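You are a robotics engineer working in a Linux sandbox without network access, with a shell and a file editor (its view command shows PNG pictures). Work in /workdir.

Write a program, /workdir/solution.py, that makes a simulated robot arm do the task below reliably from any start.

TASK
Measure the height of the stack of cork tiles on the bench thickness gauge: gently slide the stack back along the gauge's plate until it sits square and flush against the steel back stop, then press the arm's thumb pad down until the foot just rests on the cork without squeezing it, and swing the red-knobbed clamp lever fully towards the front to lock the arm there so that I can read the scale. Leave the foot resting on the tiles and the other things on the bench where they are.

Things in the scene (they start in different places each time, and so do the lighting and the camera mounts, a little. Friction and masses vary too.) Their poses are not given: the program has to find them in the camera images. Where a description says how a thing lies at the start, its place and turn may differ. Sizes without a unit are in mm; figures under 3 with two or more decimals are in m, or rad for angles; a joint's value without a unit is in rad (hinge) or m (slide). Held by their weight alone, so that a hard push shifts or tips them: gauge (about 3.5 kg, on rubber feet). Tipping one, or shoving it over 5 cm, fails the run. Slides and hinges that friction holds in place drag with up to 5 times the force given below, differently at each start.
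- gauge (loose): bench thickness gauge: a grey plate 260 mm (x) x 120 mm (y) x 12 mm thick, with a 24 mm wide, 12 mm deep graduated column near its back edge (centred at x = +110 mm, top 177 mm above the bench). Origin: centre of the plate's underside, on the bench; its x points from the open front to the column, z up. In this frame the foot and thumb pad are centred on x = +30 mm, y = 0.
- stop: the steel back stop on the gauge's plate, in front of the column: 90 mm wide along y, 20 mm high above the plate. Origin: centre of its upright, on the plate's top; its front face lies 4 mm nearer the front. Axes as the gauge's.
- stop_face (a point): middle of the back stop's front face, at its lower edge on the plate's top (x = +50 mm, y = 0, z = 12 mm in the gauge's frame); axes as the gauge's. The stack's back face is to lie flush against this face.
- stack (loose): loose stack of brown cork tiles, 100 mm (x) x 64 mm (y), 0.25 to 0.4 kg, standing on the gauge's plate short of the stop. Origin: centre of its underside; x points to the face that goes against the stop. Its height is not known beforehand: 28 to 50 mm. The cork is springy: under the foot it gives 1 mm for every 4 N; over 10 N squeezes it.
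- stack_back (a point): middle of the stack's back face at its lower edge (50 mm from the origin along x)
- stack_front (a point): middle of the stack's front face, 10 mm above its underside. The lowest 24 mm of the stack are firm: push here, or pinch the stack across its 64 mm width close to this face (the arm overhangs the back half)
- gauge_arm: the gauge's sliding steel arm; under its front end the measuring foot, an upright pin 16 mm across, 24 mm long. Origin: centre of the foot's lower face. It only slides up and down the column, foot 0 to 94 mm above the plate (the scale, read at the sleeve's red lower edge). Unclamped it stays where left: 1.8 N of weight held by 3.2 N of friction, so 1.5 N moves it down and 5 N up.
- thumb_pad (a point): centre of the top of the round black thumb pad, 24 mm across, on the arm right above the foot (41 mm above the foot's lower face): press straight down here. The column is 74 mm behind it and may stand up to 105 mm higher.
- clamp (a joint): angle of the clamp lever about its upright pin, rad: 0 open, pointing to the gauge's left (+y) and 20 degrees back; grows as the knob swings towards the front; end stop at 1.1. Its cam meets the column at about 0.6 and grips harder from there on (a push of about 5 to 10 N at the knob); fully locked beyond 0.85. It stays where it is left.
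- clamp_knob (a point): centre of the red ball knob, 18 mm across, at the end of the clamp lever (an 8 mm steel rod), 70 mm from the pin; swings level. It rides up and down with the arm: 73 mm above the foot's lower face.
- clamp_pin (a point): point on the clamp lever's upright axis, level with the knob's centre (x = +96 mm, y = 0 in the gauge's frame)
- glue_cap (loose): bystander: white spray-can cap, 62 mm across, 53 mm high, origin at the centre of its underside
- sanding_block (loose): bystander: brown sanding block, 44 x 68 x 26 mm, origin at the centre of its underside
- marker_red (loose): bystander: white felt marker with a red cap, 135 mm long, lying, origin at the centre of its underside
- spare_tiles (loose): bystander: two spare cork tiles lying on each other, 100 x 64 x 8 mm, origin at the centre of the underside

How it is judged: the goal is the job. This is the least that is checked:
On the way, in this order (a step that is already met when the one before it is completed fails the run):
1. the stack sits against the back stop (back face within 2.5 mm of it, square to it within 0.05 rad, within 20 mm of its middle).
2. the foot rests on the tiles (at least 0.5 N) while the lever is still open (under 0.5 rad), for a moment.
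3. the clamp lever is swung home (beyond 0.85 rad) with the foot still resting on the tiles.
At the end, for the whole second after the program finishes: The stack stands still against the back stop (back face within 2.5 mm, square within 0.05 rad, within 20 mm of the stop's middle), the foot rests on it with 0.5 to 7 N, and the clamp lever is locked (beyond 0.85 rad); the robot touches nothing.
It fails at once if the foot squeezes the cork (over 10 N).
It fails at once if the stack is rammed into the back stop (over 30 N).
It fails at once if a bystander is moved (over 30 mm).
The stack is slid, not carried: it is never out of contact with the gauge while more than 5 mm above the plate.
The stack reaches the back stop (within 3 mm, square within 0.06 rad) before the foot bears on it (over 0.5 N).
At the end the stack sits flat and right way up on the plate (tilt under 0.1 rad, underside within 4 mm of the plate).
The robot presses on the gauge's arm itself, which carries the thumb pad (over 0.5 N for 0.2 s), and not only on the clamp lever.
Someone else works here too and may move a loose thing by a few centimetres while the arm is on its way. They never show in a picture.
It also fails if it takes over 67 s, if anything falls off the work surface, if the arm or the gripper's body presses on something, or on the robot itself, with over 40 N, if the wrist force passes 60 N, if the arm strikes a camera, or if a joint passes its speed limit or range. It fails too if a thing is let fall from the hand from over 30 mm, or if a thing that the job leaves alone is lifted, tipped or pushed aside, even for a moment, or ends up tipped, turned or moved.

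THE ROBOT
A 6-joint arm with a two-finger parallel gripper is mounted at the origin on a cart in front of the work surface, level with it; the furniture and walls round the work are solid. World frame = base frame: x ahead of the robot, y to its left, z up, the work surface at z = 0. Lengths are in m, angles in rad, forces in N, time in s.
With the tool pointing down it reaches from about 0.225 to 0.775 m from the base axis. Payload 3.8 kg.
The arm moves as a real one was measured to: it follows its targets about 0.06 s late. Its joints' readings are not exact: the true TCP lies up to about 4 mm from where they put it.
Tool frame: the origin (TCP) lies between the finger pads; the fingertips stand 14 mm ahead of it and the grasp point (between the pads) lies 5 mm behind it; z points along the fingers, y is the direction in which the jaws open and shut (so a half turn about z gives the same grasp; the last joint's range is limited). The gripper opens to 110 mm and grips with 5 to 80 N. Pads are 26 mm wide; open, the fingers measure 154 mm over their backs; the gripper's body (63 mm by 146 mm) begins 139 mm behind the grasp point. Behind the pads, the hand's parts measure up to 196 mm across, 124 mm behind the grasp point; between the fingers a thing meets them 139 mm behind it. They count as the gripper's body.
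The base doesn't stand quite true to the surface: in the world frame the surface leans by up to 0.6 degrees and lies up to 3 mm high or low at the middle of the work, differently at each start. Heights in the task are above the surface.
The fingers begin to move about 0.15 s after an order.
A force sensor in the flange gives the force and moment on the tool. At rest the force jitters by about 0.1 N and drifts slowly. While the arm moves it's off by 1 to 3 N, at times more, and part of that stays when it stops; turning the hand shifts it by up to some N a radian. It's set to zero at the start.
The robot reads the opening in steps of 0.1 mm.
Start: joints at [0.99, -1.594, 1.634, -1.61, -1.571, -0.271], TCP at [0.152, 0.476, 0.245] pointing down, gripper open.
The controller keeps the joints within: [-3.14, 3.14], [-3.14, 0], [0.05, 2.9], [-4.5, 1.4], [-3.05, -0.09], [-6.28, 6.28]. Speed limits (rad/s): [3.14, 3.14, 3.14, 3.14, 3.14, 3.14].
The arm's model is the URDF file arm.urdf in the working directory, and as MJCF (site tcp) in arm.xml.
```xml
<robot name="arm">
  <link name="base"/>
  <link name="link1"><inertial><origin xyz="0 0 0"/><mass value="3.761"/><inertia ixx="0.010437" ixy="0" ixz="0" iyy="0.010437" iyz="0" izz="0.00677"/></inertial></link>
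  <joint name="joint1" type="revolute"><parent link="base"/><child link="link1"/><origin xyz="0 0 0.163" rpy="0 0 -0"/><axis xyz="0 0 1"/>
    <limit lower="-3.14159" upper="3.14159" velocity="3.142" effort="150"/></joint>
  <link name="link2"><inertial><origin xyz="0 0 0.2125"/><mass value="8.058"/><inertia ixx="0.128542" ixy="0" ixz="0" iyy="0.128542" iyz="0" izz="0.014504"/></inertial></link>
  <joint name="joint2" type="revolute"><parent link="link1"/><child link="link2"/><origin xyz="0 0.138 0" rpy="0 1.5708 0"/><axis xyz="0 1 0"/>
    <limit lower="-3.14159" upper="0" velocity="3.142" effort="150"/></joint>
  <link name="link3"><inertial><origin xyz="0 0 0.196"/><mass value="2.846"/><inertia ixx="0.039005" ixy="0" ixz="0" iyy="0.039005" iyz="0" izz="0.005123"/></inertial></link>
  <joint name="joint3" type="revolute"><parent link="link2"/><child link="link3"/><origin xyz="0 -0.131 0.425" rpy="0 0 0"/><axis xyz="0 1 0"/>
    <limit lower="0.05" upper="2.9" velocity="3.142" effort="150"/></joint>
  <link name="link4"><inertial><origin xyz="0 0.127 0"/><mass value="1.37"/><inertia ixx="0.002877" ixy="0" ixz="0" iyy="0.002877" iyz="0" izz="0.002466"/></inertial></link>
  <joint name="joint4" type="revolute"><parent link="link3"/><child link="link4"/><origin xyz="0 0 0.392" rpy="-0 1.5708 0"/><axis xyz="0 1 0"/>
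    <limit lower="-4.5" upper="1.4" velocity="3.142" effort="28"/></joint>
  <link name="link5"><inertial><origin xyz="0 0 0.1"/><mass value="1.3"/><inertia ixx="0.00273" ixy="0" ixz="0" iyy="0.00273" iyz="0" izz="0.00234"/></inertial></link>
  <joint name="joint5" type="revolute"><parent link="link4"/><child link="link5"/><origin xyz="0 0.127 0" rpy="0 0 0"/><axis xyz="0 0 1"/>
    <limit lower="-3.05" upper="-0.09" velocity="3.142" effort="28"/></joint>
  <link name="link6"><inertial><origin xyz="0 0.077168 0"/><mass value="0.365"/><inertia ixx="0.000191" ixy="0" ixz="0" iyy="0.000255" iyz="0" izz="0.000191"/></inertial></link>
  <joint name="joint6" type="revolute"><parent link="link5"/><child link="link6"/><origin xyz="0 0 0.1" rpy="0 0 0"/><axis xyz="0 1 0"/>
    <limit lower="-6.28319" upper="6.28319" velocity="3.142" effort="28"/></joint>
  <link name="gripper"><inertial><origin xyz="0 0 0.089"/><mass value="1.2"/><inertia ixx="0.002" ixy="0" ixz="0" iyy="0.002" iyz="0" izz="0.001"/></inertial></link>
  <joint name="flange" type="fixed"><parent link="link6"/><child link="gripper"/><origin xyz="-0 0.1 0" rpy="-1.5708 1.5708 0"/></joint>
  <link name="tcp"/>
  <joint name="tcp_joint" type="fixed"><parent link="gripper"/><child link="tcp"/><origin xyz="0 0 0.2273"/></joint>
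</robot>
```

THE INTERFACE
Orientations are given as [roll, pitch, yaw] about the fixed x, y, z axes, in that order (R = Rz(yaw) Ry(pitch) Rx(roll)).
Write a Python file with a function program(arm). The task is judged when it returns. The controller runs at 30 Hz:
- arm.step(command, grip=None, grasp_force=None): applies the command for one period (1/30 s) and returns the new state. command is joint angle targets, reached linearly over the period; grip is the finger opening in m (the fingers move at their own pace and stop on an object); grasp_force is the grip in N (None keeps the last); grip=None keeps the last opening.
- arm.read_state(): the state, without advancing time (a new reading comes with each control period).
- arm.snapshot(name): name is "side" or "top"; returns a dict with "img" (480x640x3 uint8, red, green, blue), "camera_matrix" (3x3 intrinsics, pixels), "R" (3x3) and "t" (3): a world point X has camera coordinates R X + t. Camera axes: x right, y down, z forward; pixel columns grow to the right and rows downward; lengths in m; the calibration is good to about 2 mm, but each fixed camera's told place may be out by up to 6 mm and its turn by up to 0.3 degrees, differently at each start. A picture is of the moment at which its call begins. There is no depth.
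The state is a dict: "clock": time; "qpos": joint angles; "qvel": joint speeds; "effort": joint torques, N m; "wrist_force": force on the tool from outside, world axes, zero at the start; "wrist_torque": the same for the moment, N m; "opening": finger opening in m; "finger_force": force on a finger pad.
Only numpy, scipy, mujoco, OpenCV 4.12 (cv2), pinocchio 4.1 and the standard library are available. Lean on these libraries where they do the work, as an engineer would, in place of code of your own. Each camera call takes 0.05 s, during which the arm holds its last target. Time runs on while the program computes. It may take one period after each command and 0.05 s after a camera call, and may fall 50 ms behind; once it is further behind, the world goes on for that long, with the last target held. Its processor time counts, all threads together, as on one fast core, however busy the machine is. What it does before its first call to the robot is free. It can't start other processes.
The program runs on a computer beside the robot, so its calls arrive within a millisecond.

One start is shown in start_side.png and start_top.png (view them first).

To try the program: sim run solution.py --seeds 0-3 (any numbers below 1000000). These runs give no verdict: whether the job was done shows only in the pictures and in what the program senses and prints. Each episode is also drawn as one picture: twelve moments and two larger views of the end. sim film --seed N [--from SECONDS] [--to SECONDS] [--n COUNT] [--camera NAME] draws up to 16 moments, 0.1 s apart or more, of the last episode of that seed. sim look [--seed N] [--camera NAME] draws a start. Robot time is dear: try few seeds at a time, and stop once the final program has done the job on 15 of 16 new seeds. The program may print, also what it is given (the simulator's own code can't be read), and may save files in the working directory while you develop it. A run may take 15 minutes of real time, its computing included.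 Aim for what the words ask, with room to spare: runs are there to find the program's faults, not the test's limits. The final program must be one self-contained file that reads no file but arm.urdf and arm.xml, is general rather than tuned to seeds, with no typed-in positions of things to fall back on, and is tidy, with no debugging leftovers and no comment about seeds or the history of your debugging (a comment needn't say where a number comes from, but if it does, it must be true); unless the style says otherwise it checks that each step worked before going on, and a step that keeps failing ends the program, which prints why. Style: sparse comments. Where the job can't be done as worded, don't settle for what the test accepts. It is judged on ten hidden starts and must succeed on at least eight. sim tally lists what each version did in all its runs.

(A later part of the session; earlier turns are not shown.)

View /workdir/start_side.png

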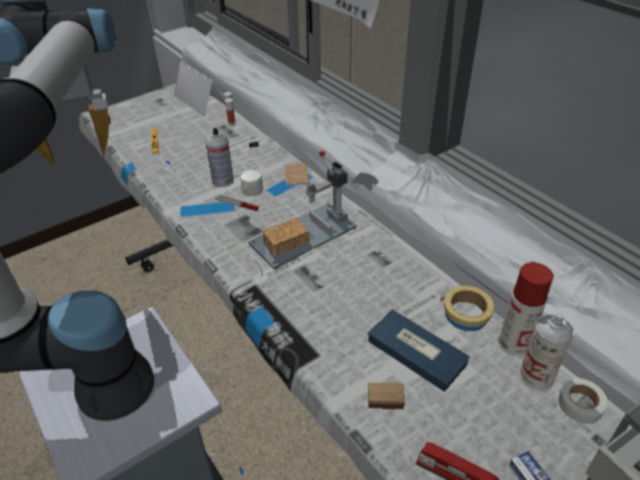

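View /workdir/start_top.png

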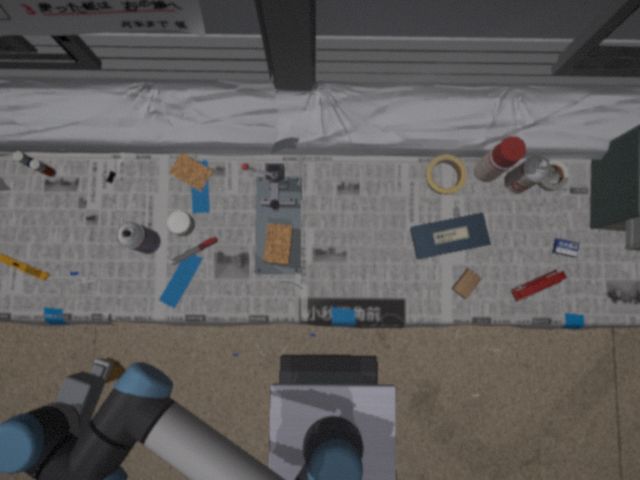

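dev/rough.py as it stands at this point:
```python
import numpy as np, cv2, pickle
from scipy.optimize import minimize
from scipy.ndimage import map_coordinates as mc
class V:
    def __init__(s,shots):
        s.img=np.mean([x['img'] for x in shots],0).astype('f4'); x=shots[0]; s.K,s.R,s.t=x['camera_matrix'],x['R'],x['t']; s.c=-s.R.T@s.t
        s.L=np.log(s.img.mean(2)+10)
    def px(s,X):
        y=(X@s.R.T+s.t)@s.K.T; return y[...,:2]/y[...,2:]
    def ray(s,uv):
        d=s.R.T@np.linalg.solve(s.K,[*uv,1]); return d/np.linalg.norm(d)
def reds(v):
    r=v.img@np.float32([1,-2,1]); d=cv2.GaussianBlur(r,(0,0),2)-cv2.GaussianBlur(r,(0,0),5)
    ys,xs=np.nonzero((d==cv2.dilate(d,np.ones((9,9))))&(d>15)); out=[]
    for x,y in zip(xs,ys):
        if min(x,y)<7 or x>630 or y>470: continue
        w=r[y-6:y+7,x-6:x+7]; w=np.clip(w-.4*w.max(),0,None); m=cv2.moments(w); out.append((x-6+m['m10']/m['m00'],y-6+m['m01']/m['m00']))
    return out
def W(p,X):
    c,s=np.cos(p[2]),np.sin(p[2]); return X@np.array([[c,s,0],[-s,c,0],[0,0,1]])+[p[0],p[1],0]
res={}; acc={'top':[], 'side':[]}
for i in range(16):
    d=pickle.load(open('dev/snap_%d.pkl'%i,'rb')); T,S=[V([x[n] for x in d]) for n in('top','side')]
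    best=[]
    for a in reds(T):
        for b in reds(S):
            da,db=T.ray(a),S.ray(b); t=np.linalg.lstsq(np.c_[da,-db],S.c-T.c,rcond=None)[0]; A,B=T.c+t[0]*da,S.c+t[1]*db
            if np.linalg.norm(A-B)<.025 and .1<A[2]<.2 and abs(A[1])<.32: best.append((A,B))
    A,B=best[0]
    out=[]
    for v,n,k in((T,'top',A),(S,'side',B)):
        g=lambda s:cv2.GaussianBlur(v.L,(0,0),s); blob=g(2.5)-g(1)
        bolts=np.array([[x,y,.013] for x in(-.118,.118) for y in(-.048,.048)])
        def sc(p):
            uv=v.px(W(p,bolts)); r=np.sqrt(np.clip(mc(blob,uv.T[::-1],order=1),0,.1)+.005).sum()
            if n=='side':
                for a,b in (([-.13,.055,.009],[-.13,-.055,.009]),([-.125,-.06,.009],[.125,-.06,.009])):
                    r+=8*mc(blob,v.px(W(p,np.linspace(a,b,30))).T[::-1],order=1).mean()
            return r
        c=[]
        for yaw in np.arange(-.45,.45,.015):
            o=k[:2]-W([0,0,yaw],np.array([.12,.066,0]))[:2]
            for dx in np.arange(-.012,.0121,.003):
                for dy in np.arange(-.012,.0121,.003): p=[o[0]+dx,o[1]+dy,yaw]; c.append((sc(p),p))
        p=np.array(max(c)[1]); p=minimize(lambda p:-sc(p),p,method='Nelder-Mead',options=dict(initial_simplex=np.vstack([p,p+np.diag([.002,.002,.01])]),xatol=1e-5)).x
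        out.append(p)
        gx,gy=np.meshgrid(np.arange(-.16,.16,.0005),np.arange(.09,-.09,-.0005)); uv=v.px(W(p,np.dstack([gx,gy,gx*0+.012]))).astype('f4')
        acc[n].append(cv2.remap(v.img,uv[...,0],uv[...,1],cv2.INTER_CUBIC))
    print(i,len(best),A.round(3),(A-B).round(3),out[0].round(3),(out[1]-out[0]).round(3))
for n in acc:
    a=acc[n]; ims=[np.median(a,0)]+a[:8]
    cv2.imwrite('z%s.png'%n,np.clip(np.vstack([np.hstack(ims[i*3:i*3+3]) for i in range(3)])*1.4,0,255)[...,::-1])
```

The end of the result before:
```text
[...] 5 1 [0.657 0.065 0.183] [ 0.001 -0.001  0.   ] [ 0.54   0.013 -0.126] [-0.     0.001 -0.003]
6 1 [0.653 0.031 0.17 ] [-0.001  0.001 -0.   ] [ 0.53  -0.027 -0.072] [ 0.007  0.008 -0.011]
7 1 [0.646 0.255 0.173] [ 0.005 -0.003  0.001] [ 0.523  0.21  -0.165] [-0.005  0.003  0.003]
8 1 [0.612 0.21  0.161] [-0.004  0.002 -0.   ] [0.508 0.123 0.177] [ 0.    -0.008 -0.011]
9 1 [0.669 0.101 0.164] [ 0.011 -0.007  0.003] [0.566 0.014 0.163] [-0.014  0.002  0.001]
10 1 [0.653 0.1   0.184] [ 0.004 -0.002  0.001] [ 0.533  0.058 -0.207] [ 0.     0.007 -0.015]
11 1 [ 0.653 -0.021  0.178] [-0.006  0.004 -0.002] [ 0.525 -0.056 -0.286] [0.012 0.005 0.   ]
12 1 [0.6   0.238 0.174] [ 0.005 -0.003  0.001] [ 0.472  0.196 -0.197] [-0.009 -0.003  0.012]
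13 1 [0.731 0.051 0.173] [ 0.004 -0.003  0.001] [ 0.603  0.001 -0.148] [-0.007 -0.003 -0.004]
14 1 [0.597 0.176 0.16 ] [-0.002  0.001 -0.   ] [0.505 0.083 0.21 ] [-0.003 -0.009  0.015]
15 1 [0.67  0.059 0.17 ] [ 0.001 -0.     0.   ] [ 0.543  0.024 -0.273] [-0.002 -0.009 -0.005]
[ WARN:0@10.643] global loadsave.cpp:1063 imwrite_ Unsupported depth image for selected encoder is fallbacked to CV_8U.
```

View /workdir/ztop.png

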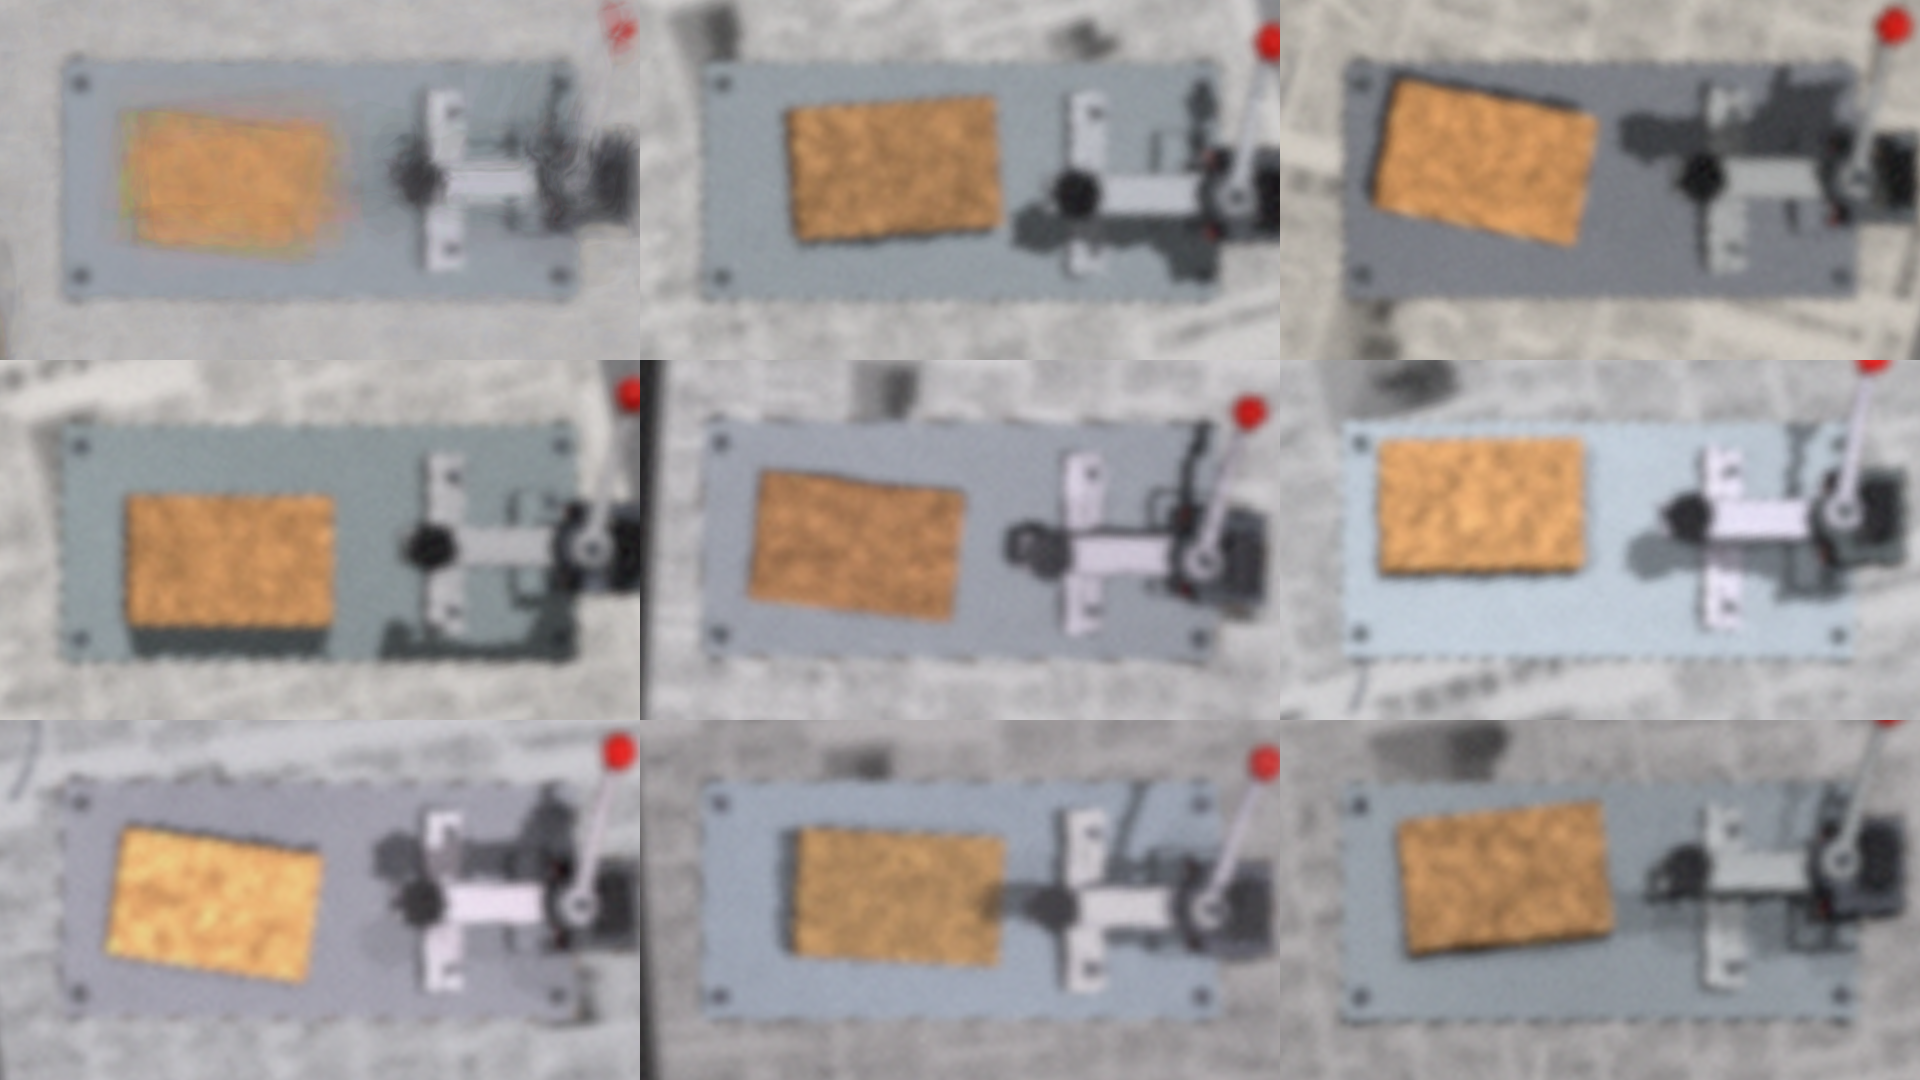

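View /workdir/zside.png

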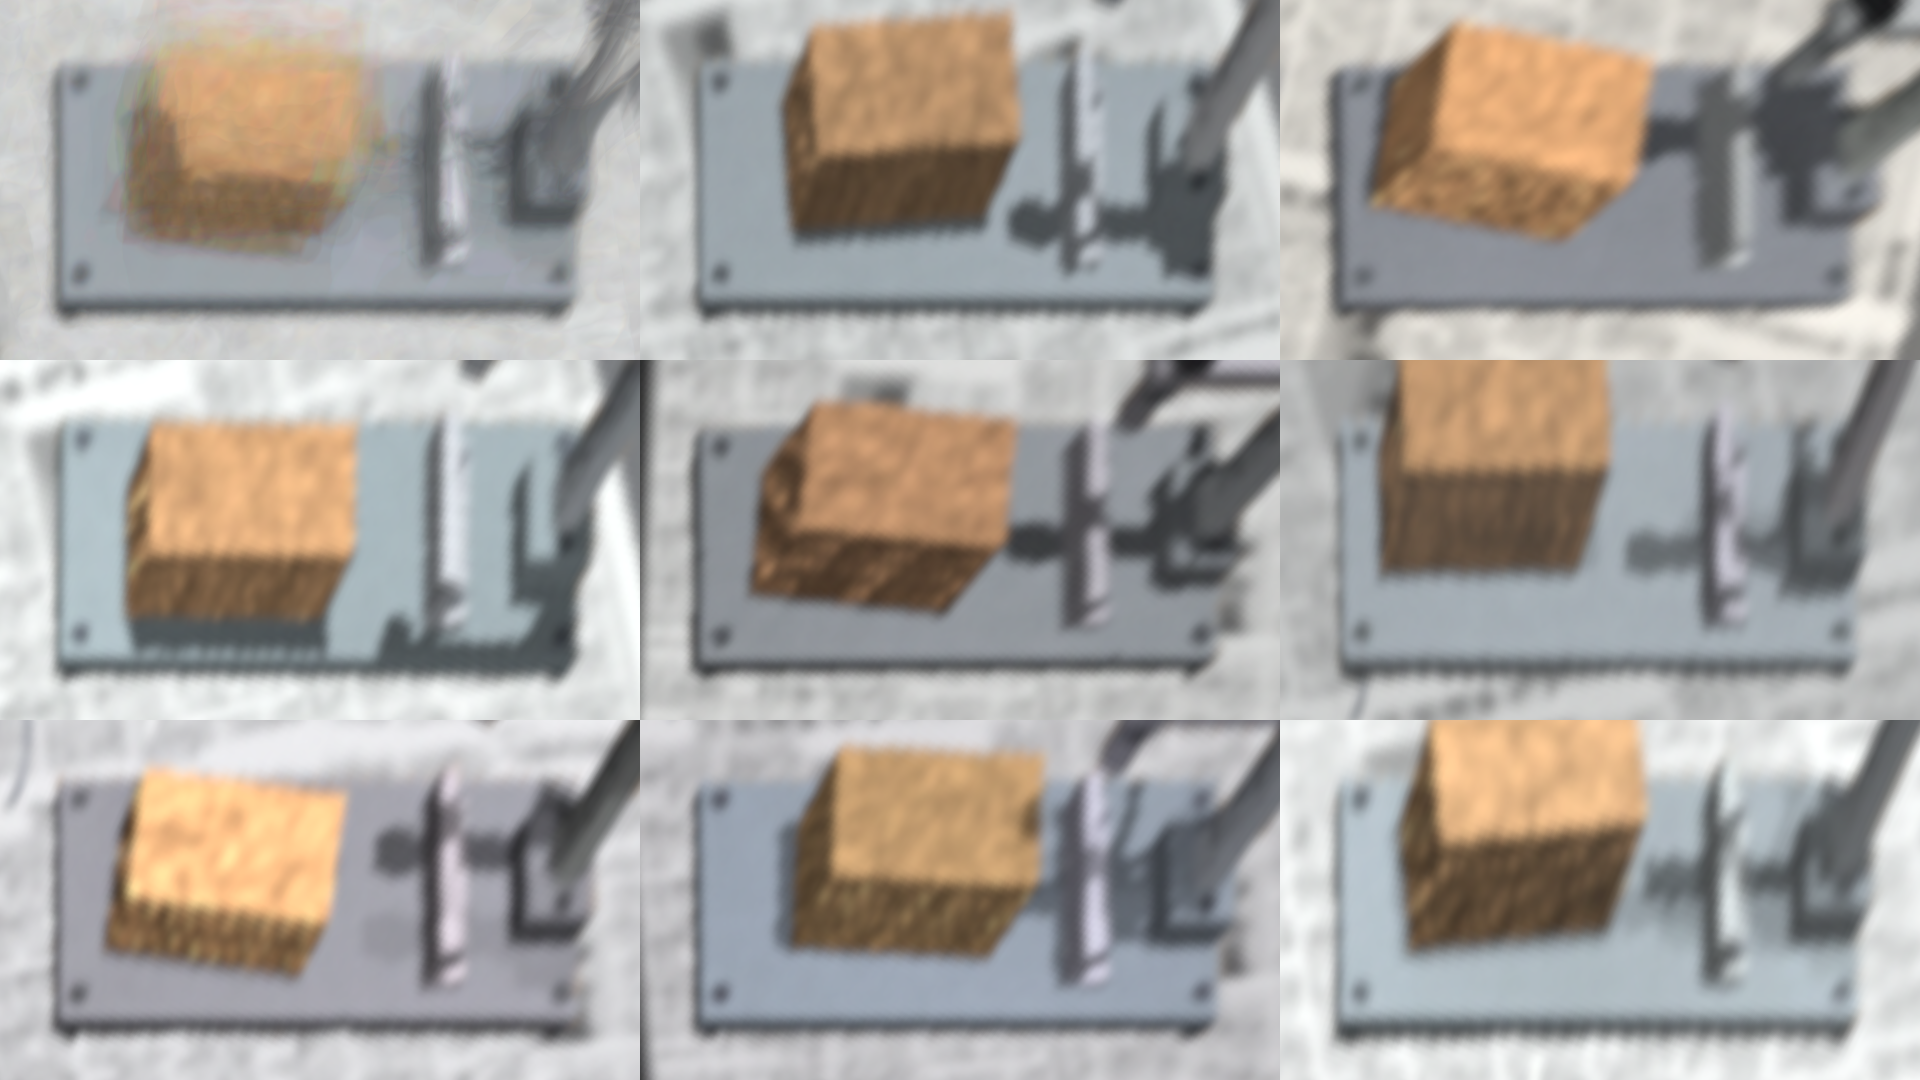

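```bash
cd /workdir; cat > solution.py <<'E'
"""Seat a stack of cork tiles on a bench thickness gauge, lower the foot onto it and lock the clamp."""
import itertools

import cv2
import mujoco
import numpy as np
from scipy.ndimage import map_coordinates
from scipy.optimize import least_squares
from scipy.spatial.transform import Rotation

DT = 1 / 30
UP = np.array([0.0, 0.0, 1.0])
TIP = 0.014

# Gauge frame. A pose is (x, y, yaw); a stack is (x, y, yaw, height).
PLATE_TOP = 0.012
STOP_X = 0.050
PAD_X = 0.030
PAD_ABOVE_FOOT = 0.041
KNOB_ABOVE_FOOT = 0.073
KNOB_RADIUS = 0.009
PIN = np.array([0.096, 0.0, 0.0])
LEVER_LENGTH = 0.070
LEVER_OPEN = np.radians(70)
LEVER_END = 1.1
STACK_LENGTH, STACK_WIDTH = 0.100, 0.064
BOLTS = np.array([[x, y, 0.0135] for x in (-0.120, 0.120) for y in (-0.048, 0.048)])
RIM = np.vstack([np.linspace([-0.13, 0.052, 0.0085], [-0.13, -0.052, 0.0085], 10),
                 np.linspace([-0.12, -0.06, 0.0085], [0.12, -0.06, 0.0085], 18)])


class Failure(Exception):
    pass


def heading(angle):
    return np.array([np.cos(angle), np.sin(angle), 0.0])


def to_world(pose, point):
    return Rotation.from_euler("z", pose[2]).apply(point) + [pose[0], pose[1], 0.0]


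def to_local(pose, point):
    return Rotation.from_euler("z", -pose[2]).apply(np.subtract(point, [pose[0], pose[1], 0.0]))


def knob_at(angle, z):
    return PIN + LEVER_LENGTH * heading(LEVER_OPEN + angle) + z * UP


def blur(image, sigma):
    return cv2.GaussianBlur(image, (0, 0), sigma)


def sample(image, uv):
    return map_coordinates(image, [uv[..., 1], uv[..., 0]], order=1)


class View:
    """One camera's picture and the things measured in it, by that camera's own calibration."""

    def __init__(self, shots, fingers=()):
        self.K, self.R, self.t = (shots[0][key] for key in ("camera_matrix", "R", "t"))
        self.centre = -self.R.T @ self.t
        image = np.mean([shot["img"] for shot in shots], axis=0, dtype=np.float32)
        grey = np.log(image.mean(axis=2) + 10)
        self.lines = blur(grey, 2.2) - blur(grey, 0.9)
        xx, xy, yy = (cv2.Sobel(blur(grey, 1.0), -1, *order) / 4 for order in ((2, 0), (1, 1), (0, 2)))
        self.dots = (xx + yy) / 2 - np.hypot((xx - yy) / 2, xy)
        self.red = image @ np.float32([1, -2, 1])
        self.warm = blur(image[..., 0] - image[..., 2], 0.7)
        self.hidden = np.zeros(grey.shape, np.uint8)
        for corners in fingers:
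            cv2.fillConvexPoly(self.hidden, cv2.convexHull(np.int32(self.project(corners))), 1)
        self.hidden = cv2.dilate(self.hidden, np.ones((11, 11), np.uint8))
        self.cork = (self.warm > 0.13 * image.sum(axis=2)) & (self.red < 40) & (self.hidden == 0)

    def project(self, points):
        uvw = (points @ self.R.T + self.t) @ self.K.T
        return uvw[..., :2] / uvw[..., 2:]

    def ray(self, uv):
        return self.R.T @ np.linalg.solve(self.K, [uv[0], uv[1], 1.0])

    def on_plane(self, uv, z):
        ray = self.ray(uv)
        return self.centre + ray * (z - self.centre[2]) / ray[2]

    def red_spots(self):
        response = blur(self.red, 2) - blur(self.red, 5)
        peaks = (response == cv2.dilate(response, np.ones((9, 9)))) & (response > 10)
        spots = []
        for row, col in np.argwhere(peaks[6:-6, 6:-6]):
            patch = self.red[row:row + 13, col:col + 13]
            m = cv2.moments(np.maximum(patch - 0.4 * patch.max(), 0))
            if m["m00"] > 0:
                spots.append(np.array([col + m["m10"] / m["m00"], row + m["m01"] / m["m00"]]))
        return spots

    def gauge_score(self, places, yaw, rim):
        """How well dark bolt heads and, if rim, the plate's dark near faces show at each of the places."""
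        def response(image, points):
            return sample(image, self.project(to_world((0, 0, yaw), points) + places[:, None]))
        score = np.tanh(np.maximum(response(self.dots, BOLTS), 0) / 0.05).mean(axis=1)
        if rim:
            band = np.tanh(response(self.lines, RIM) / 0.15)
            score = (score + band[:, :10].mean(axis=1) + band[:, 10:].mean(axis=1)) / 3
        return score

    def fit_gauge(self, guess, reach, turn, rim, pivot=(0.0, 0.0, 0.0)):
        """Coarse-to-fine search round the guess, turning about the pivot; gives pose and score."""
        pose, step, turn_step = guess, 0.003, 0.024
        while step > 0.0001:
            shifts = np.arange(-reach, reach + step / 2, step)
            grid = np.array(list(itertools.product(shifts, shifts, [0.0]))) + to_world(pose, pivot)
            score = -np.inf
            for yaw in pose[2] + np.arange(-turn, turn + turn_step / 2, turn_step):
                places = grid - to_world((0, 0, yaw), pivot)
                scores = self.gauge_score(places, yaw, rim)
                if scores.max() > score:
                    score, pose = scores.max(), np.append(places[scores.argmax(), :2], yaw)
            reach, turn, step, turn_step = step, turn_step, step / 3, turn_step / 3
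            pivot = (0.0, 0.0, 0.0)
        return pose, score

    def stack_corners(self, stack):
        box = itertools.product((-STACK_LENGTH / 2, STACK_LENGTH / 2), (-STACK_WIDTH / 2, STACK_WIDTH / 2),
                                (PLATE_TOP, PLATE_TOP + stack[3]))
        return self.project(to_world(stack, list(box)))

    def fit_outline(self, stack, height):
        """Snap a box's outline to the cork's colour edge; gives the stack and the length of edge matched."""
        for reach in (7, 5, 3, 2, 2):
            corners = self.stack_corners(stack)
            hull = cv2.convexHull(np.float32(corners), returnPoints=False).ravel()
            blend, normals = [], []
            for a, b in zip(hull, np.roll(hull, -1)):
                along = corners[b] - corners[a]
                length = np.linalg.norm(along)
                for u in np.arange(2, length - 2, 1.5) / length:
                    blend.append((1 - u) * np.eye(8)[a] + u * np.eye(8)[b])
                    normals.append([along[1] / length, -along[0] / length])
            blend, normals = np.array(blend), np.array(normals)
            points = blend @ corners
            offsets = np.arange(-reach, reach + 0.01, 0.2)
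            probes = points[:, None] + offsets[:, None] * normals[:, None]
            slope = sample(self.warm, probes - normals[:, None]) - sample(self.warm, probes + normals[:, None])
            found = (slope.max(axis=1) > 8) & (sample(self.hidden, points) == 0)
            if found.sum() < 15:
                return stack, 0
            edge = (points + offsets[slope.argmax(axis=1), None] * normals)[found]

            def residuals(s):
                misses = np.sum((blend[found] @ self.stack_corners(s) - edge) * normals[found], axis=1)
                return np.append(misses, [] if height is None else np.full(30, 2000 * (s[3] - height)))
            fit = least_squares(residuals, stack, loss="cauchy", f_scale=0.25 * reach,
                                x_scale=[1, 1, 20, 1], max_nfev=6)
            stack = fit.x
        return stack, int(np.sum(np.abs(fit.fun[:len(edge)]) < 0.8))

    def fit_stack(self, gauge, height=None, guess=None):
        middle = PLATE_TOP + (height or 0.04) / 2
        _, _, stats, centroids = cv2.connectedComponentsWithStats(np.uint8(self.cork))
        starts = [] if guess is None else [guess]
        for area, uv in zip(stats[1:, cv2.CC_STAT_AREA], centroids[1:]):
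            point = self.on_plane(uv, middle)
            if area > 200 and np.all(np.abs(to_local(gauge, point)[:2]) < [0.14, 0.08]):
                starts += [np.array([*point[:2], gauge[2] + turn, height or 0.04]) for turn in (-0.3, 0, 0.3)]
        stack, matched = max((self.fit_outline(start, height) for start in starts),
                             key=lambda fit: fit[1], default=(None, 0))
        if matched < 30:
            raise Failure("cannot see the stack on the gauge's plate")
        return stack


def find_gauge(top, side):
    """Pair up red spots that could be the knob, and keep the one that has a gauge under it in both views."""
    best = 0.0, None, None
    for a, b in itertools.product(top.red_spots(), side.red_spots()):
        rays = np.column_stack([top.ray(a), -side.ray(b)])
        depths = np.linalg.lstsq(rays, side.centre - top.centre, rcond=None)[0]
        knobs = top.centre + depths[0] * rays[:, 0], side.centre - depths[1] * rays[:, 1]
        if np.linalg.norm(knobs[0] - knobs[1]) > 0.03 or not 0.09 < knobs[0][2] < 0.21:
            continue
        pivot = knob_at(0, 0)
        in_side, side_score = side.fit_gauge(np.append((knobs[1] - pivot)[:2], 0), 0.024, 0.72, True, pivot)
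        in_top, top_score = top.fit_gauge(in_side, 0.024, 0.024, False)
        best = max(best, (min(side_score, top_score), in_top, in_side), key=lambda found: found[0])
    if best[0] < 0.25:
        raise Failure("cannot find the gauge")
    return best
E
cat > dev/vis.py <<'E'
import sys,pickle,time; sys.path.insert(0,'.')
from solution import *
np.set_printoptions(precision=1,suppress=True,linewidth=200)
for i in range(16):
    d=pickle.load(open('dev/snap_%d.pkl'%i,'rb')); t=time.process_time()
    T,S=[View([x[n] for x in d]) for n in('top','side')]
    sc,gt,gs=find_gauge(T,S); t1=time.process_time()
    ss=S.fit_stack(gs); t2=time.process_time(); st=T.fit_stack(gt,ss[3]); t3=time.process_time()
    g2,s2=S.fit_gauge(gs+[.031,-.022,.11],.06,.3,True); t4=time.process_time()
    rel=lambda g,s:np.r_[to_local(g,[*s[:2],0])[:2],s[2]-g[2]]*1e3
    print(i,'%.2f %.2f'%(T.fit_gauge(gt,.003,.024,False)[1],s2),(gs-gt)*1e3,(g2-gs)*1e3,rel(gt,st),rel(gs,ss)-rel(gt,st),'h %.1f'%(ss[3]*1e3),S.fit_outline(ss,None)[1],T.fit_outline(st,ss[3])[1],'t %.2f %.2f %.2f'%(t1-t,t2-t1,t4-t3))
E
OMP_NUM_THREADS=1 python3 dev/vis.py
```

```text
0 0.67 0.65 [-8.3  0.7  7.1] [0.  0.  0.2] [-37.3   7.8  75.6] [  0.4   2.6 -12.8] h 36.4 78 70 t 0.32 0.05 0.09
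1 0.61 0.58 [  5.9 -13.3  -1.8] [ 0.1 -0.1 -2.4] [ -60.1    9.  -184. ] [ 0.1  0.9 -6.6] h 36.3 77 76 t 0.44 0.04 0.09
2 0.79 0.60 [-0.6  5.8  6.2] [0.  0.  0.2] [-47.7  -9.1  -3.5] [-0.1  2.6 -8.6] h 31.8 78 69 t 0.40 0.05 0.10
3 0.82 0.79 [-0.6 -1.6  3.6] [0.  0.  0.2] [-53.7  -2.2 -96.5] [ 2.2  3.  -2.6] h 38.7 79 66 t 0.27 0.05 0.09
4 0.83 0.58 [ 2.4 -2.6 -2.7] [ 0.  -0.1 -0.7] [-60.9  14.2  18.6] [  0.5   3.2 -12.5] h 44.1 74 61 t 0.29 0.04 0.09
5 0.67 0.66 [0.1 1.9 7.1] [ 0.   0.  -0.7] [ -54.3   -2.4 -133.9] [ 0.6  3.8 -5.6] h 25.9 72 75 t 0.36 0.05 0.09
6 0.78 0.72 [ 6.6  8.6 -9.8] [0.  0.  0.2] [-33.5   2.9 -57.3] [0.8 3.  3.4] h 38.8 80 72 t 0.27 0.04 0.09
7 0.82 0.62 [-5.1  4.1 -0.9] [0.  0.  0.2] [-49.4   7.8  96.2] [ 1.6  5.1 -2.6] h 41.6 69 53 t 0.14 0.04 0.09
8 0.84 0.69 [ 1.6 -7.8 -1.8] [0.1 0.1 0.2] [-36.1  -2.2 -37.5] [0.5 2.  0.3] h 27.1 67 73 t 0.35 0.04 0.08
9 0.77 0.71 [-14.1   2.7   2.7] [0.  0.  0.2] [-39.6   8.8 127.5] [0.9 1.1 1.7] h 24.1 73 75 t 0.43 0.04 0.09
10 0.67 0.44 [-0.6  6.3 -4.4] [0.1 0.  0.2] [ -66.    -8.9 -112.8] [  0.7   3.  -12.9] h 34.8 76 75 t 0.22 0.05 0.09
11 0.77 0.50 [11.2  4.3  7.1] [0.  0.  0.2] [-37.5 -10.2 101.4] [ -0.5   1.9 -10.3] h 45.6 82 72 t 0.30 0.04 0.08
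12 0.81 0.60 [-7.  -2.8  8.9] [0.  0.  0.2] [-48.2  -4.6 -96. ] [ -0.    3.4 -29.8] h 43.6 77 60 t 0.39 0.05 0.08
13 0.70 0.70 [-8.4 -2.4  1.8] [0.  0.  0.2] [ -53.7    9.1 -145.2] [  0.9   3.2 -17.4] h 44.2 79 71 t 0.49 0.05 0.09
14 0.86 0.66 [-1.1 -9.   6.2] [0.  0.  0.2] [-41.7  -8.8 131.7] [ 0.3  1.3 -5.8] h 34.7 77 79 t 0.34 0.04 0.08
15 0.64 0.54 [ -2.4  -8.2 -19.6] [0.  0.  0.2] [-41.5  -6.7 -48.3] [-1.3  2.   4.5] h 33.6 75 77 t 0.42 0.04 0.09
```

```bash
cd /workdir; cat > dev/ov.py <<'E'
import sys,pickle,time; sys.path.insert(0,'.')
from solution import *
out=[]
for i in (5,7,9,12):
    d=pickle.load(open('dev/snap_%d.pkl'%i,'rb'))
    T,S=[View([x[n] for x in d]) for n in('top','side')]
    sc,gt,gs=find_gauge(T,S); ss=S.fit_stack(gs)
    c=S.stack_corners(ss); o=(c.mean(0)-32).astype(int); row=[]
    img=np.mean([x['side']['img'] for x in d],0)
    for im in (img[...,::-1]*1.3,np.dstack([S.warm*2+40]*3),np.dstack([(img[...,0]-img[...,2])/img.sum(2)*600+50]*3)):
        z=cv2.resize(np.clip(im[o[1]:o[1]+64,o[0]:o[0]+64],0,255).astype('u1'),None,fx=7,fy=7,interpolation=cv2.INTER_NEAREST)
        p=np.int32((c-o+.5)*7); cv2.polylines(z,[cv2.convexHull(p)],True,(0,255,0)); cv2.polylines(z,[cv2.convexHull(p[1::2])],True,(0,255,0)); row.append(z)
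    out.append(np.vstack(row))
cv2.imwrite('z.png',np.hstack(out))
E
python3 dev/ov.py
```

View /workdir/z.png

```text
Traceback (most recent call last):
  File "/workdir/dev/ov.py", line 12, in <module>
    p=np.int32((c-o+.5)*7); cv2.polylines(z,[cv2.convexHull(p)],True,(0,255,0)); cv2.polylines(z,[cv2.convexHull(p[1::2])],True,(0,255,0)); row.append(z)
                                                                                                  ~~~~~~~~~~~~~~^^^^^^^^^
cv2.error: OpenCV(4.12.0) /io/opencv/modules/imgproc/src/convhull.cpp:143: error: (-215:Assertion failed) total >= 0 && (depth == CV_32F || depth == CV_32S) in function 'convexHull'
```

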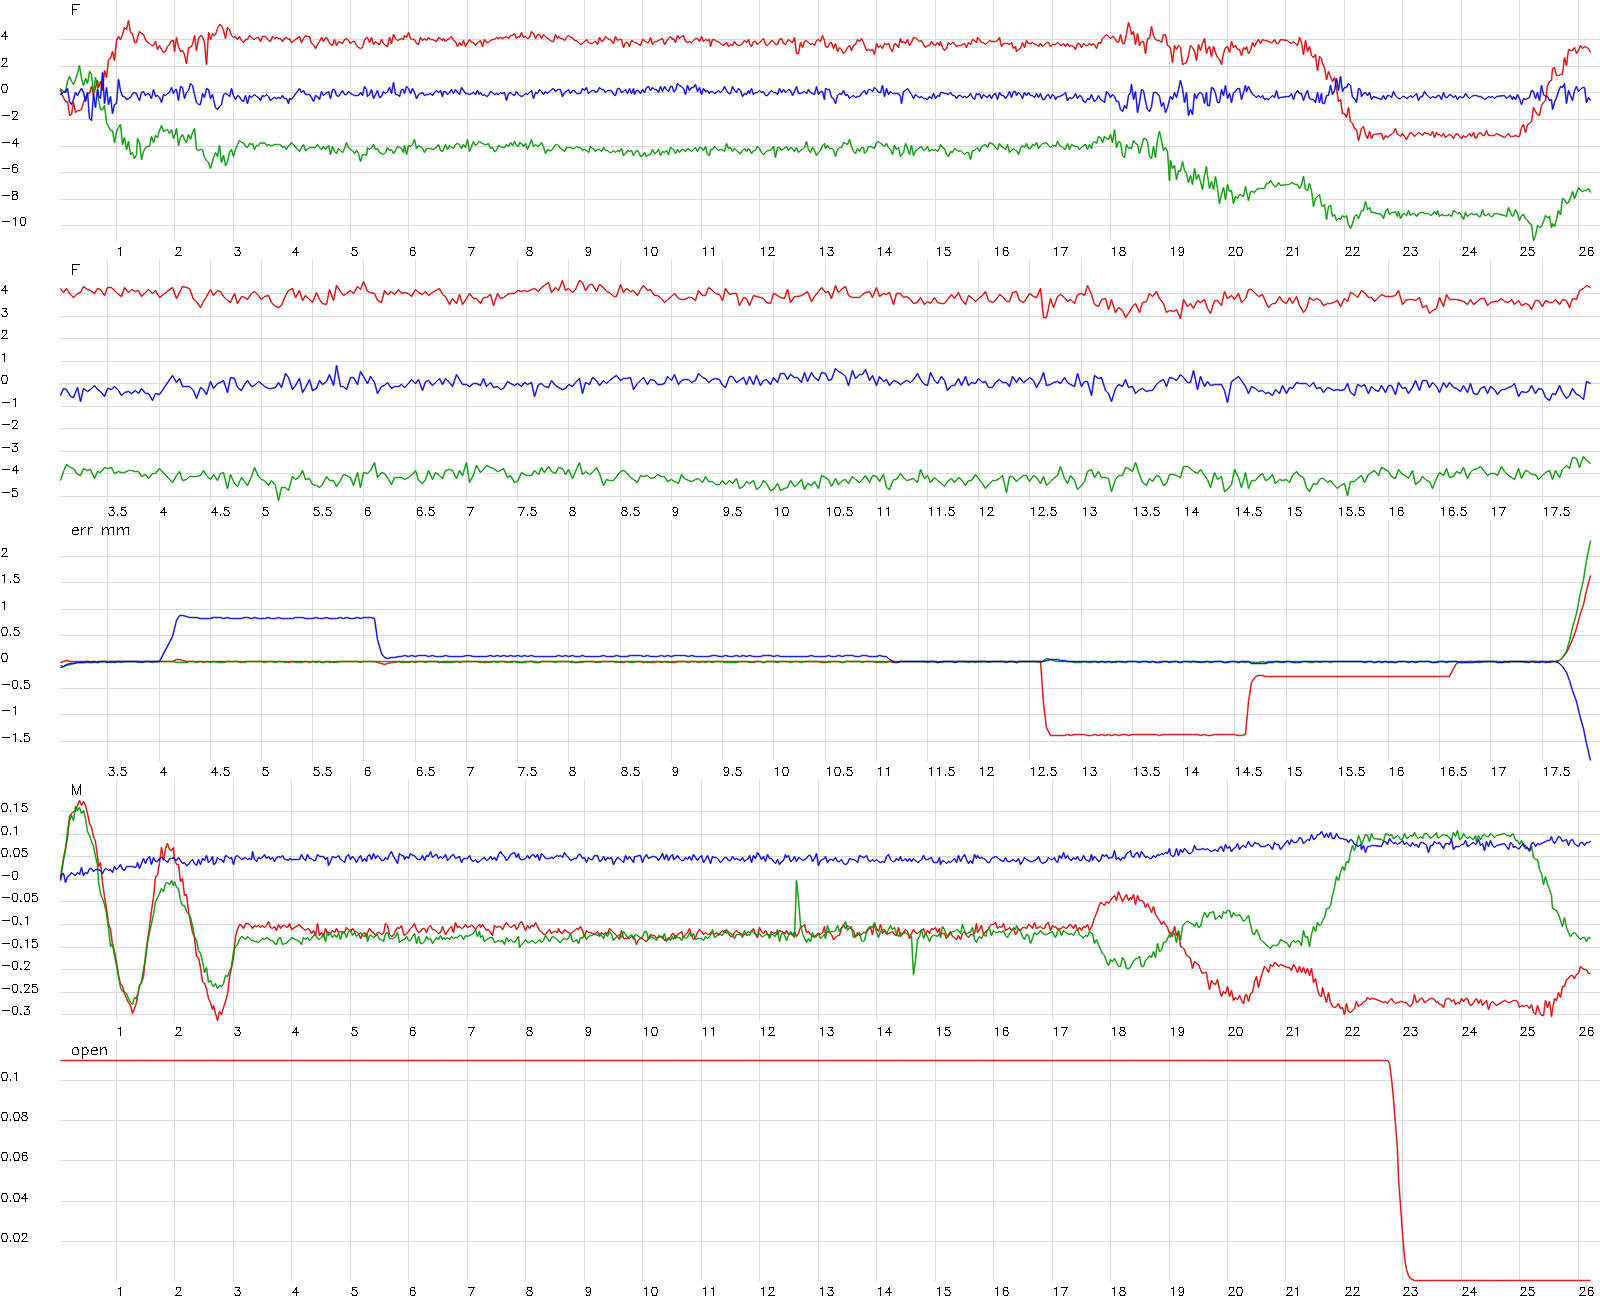

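```bash
cd /workdir; sed -i 's/p\[1::2\]/p[1::2].copy()/' dev/ov.py; python3 dev/ov.py
```

View /workdir/z.png

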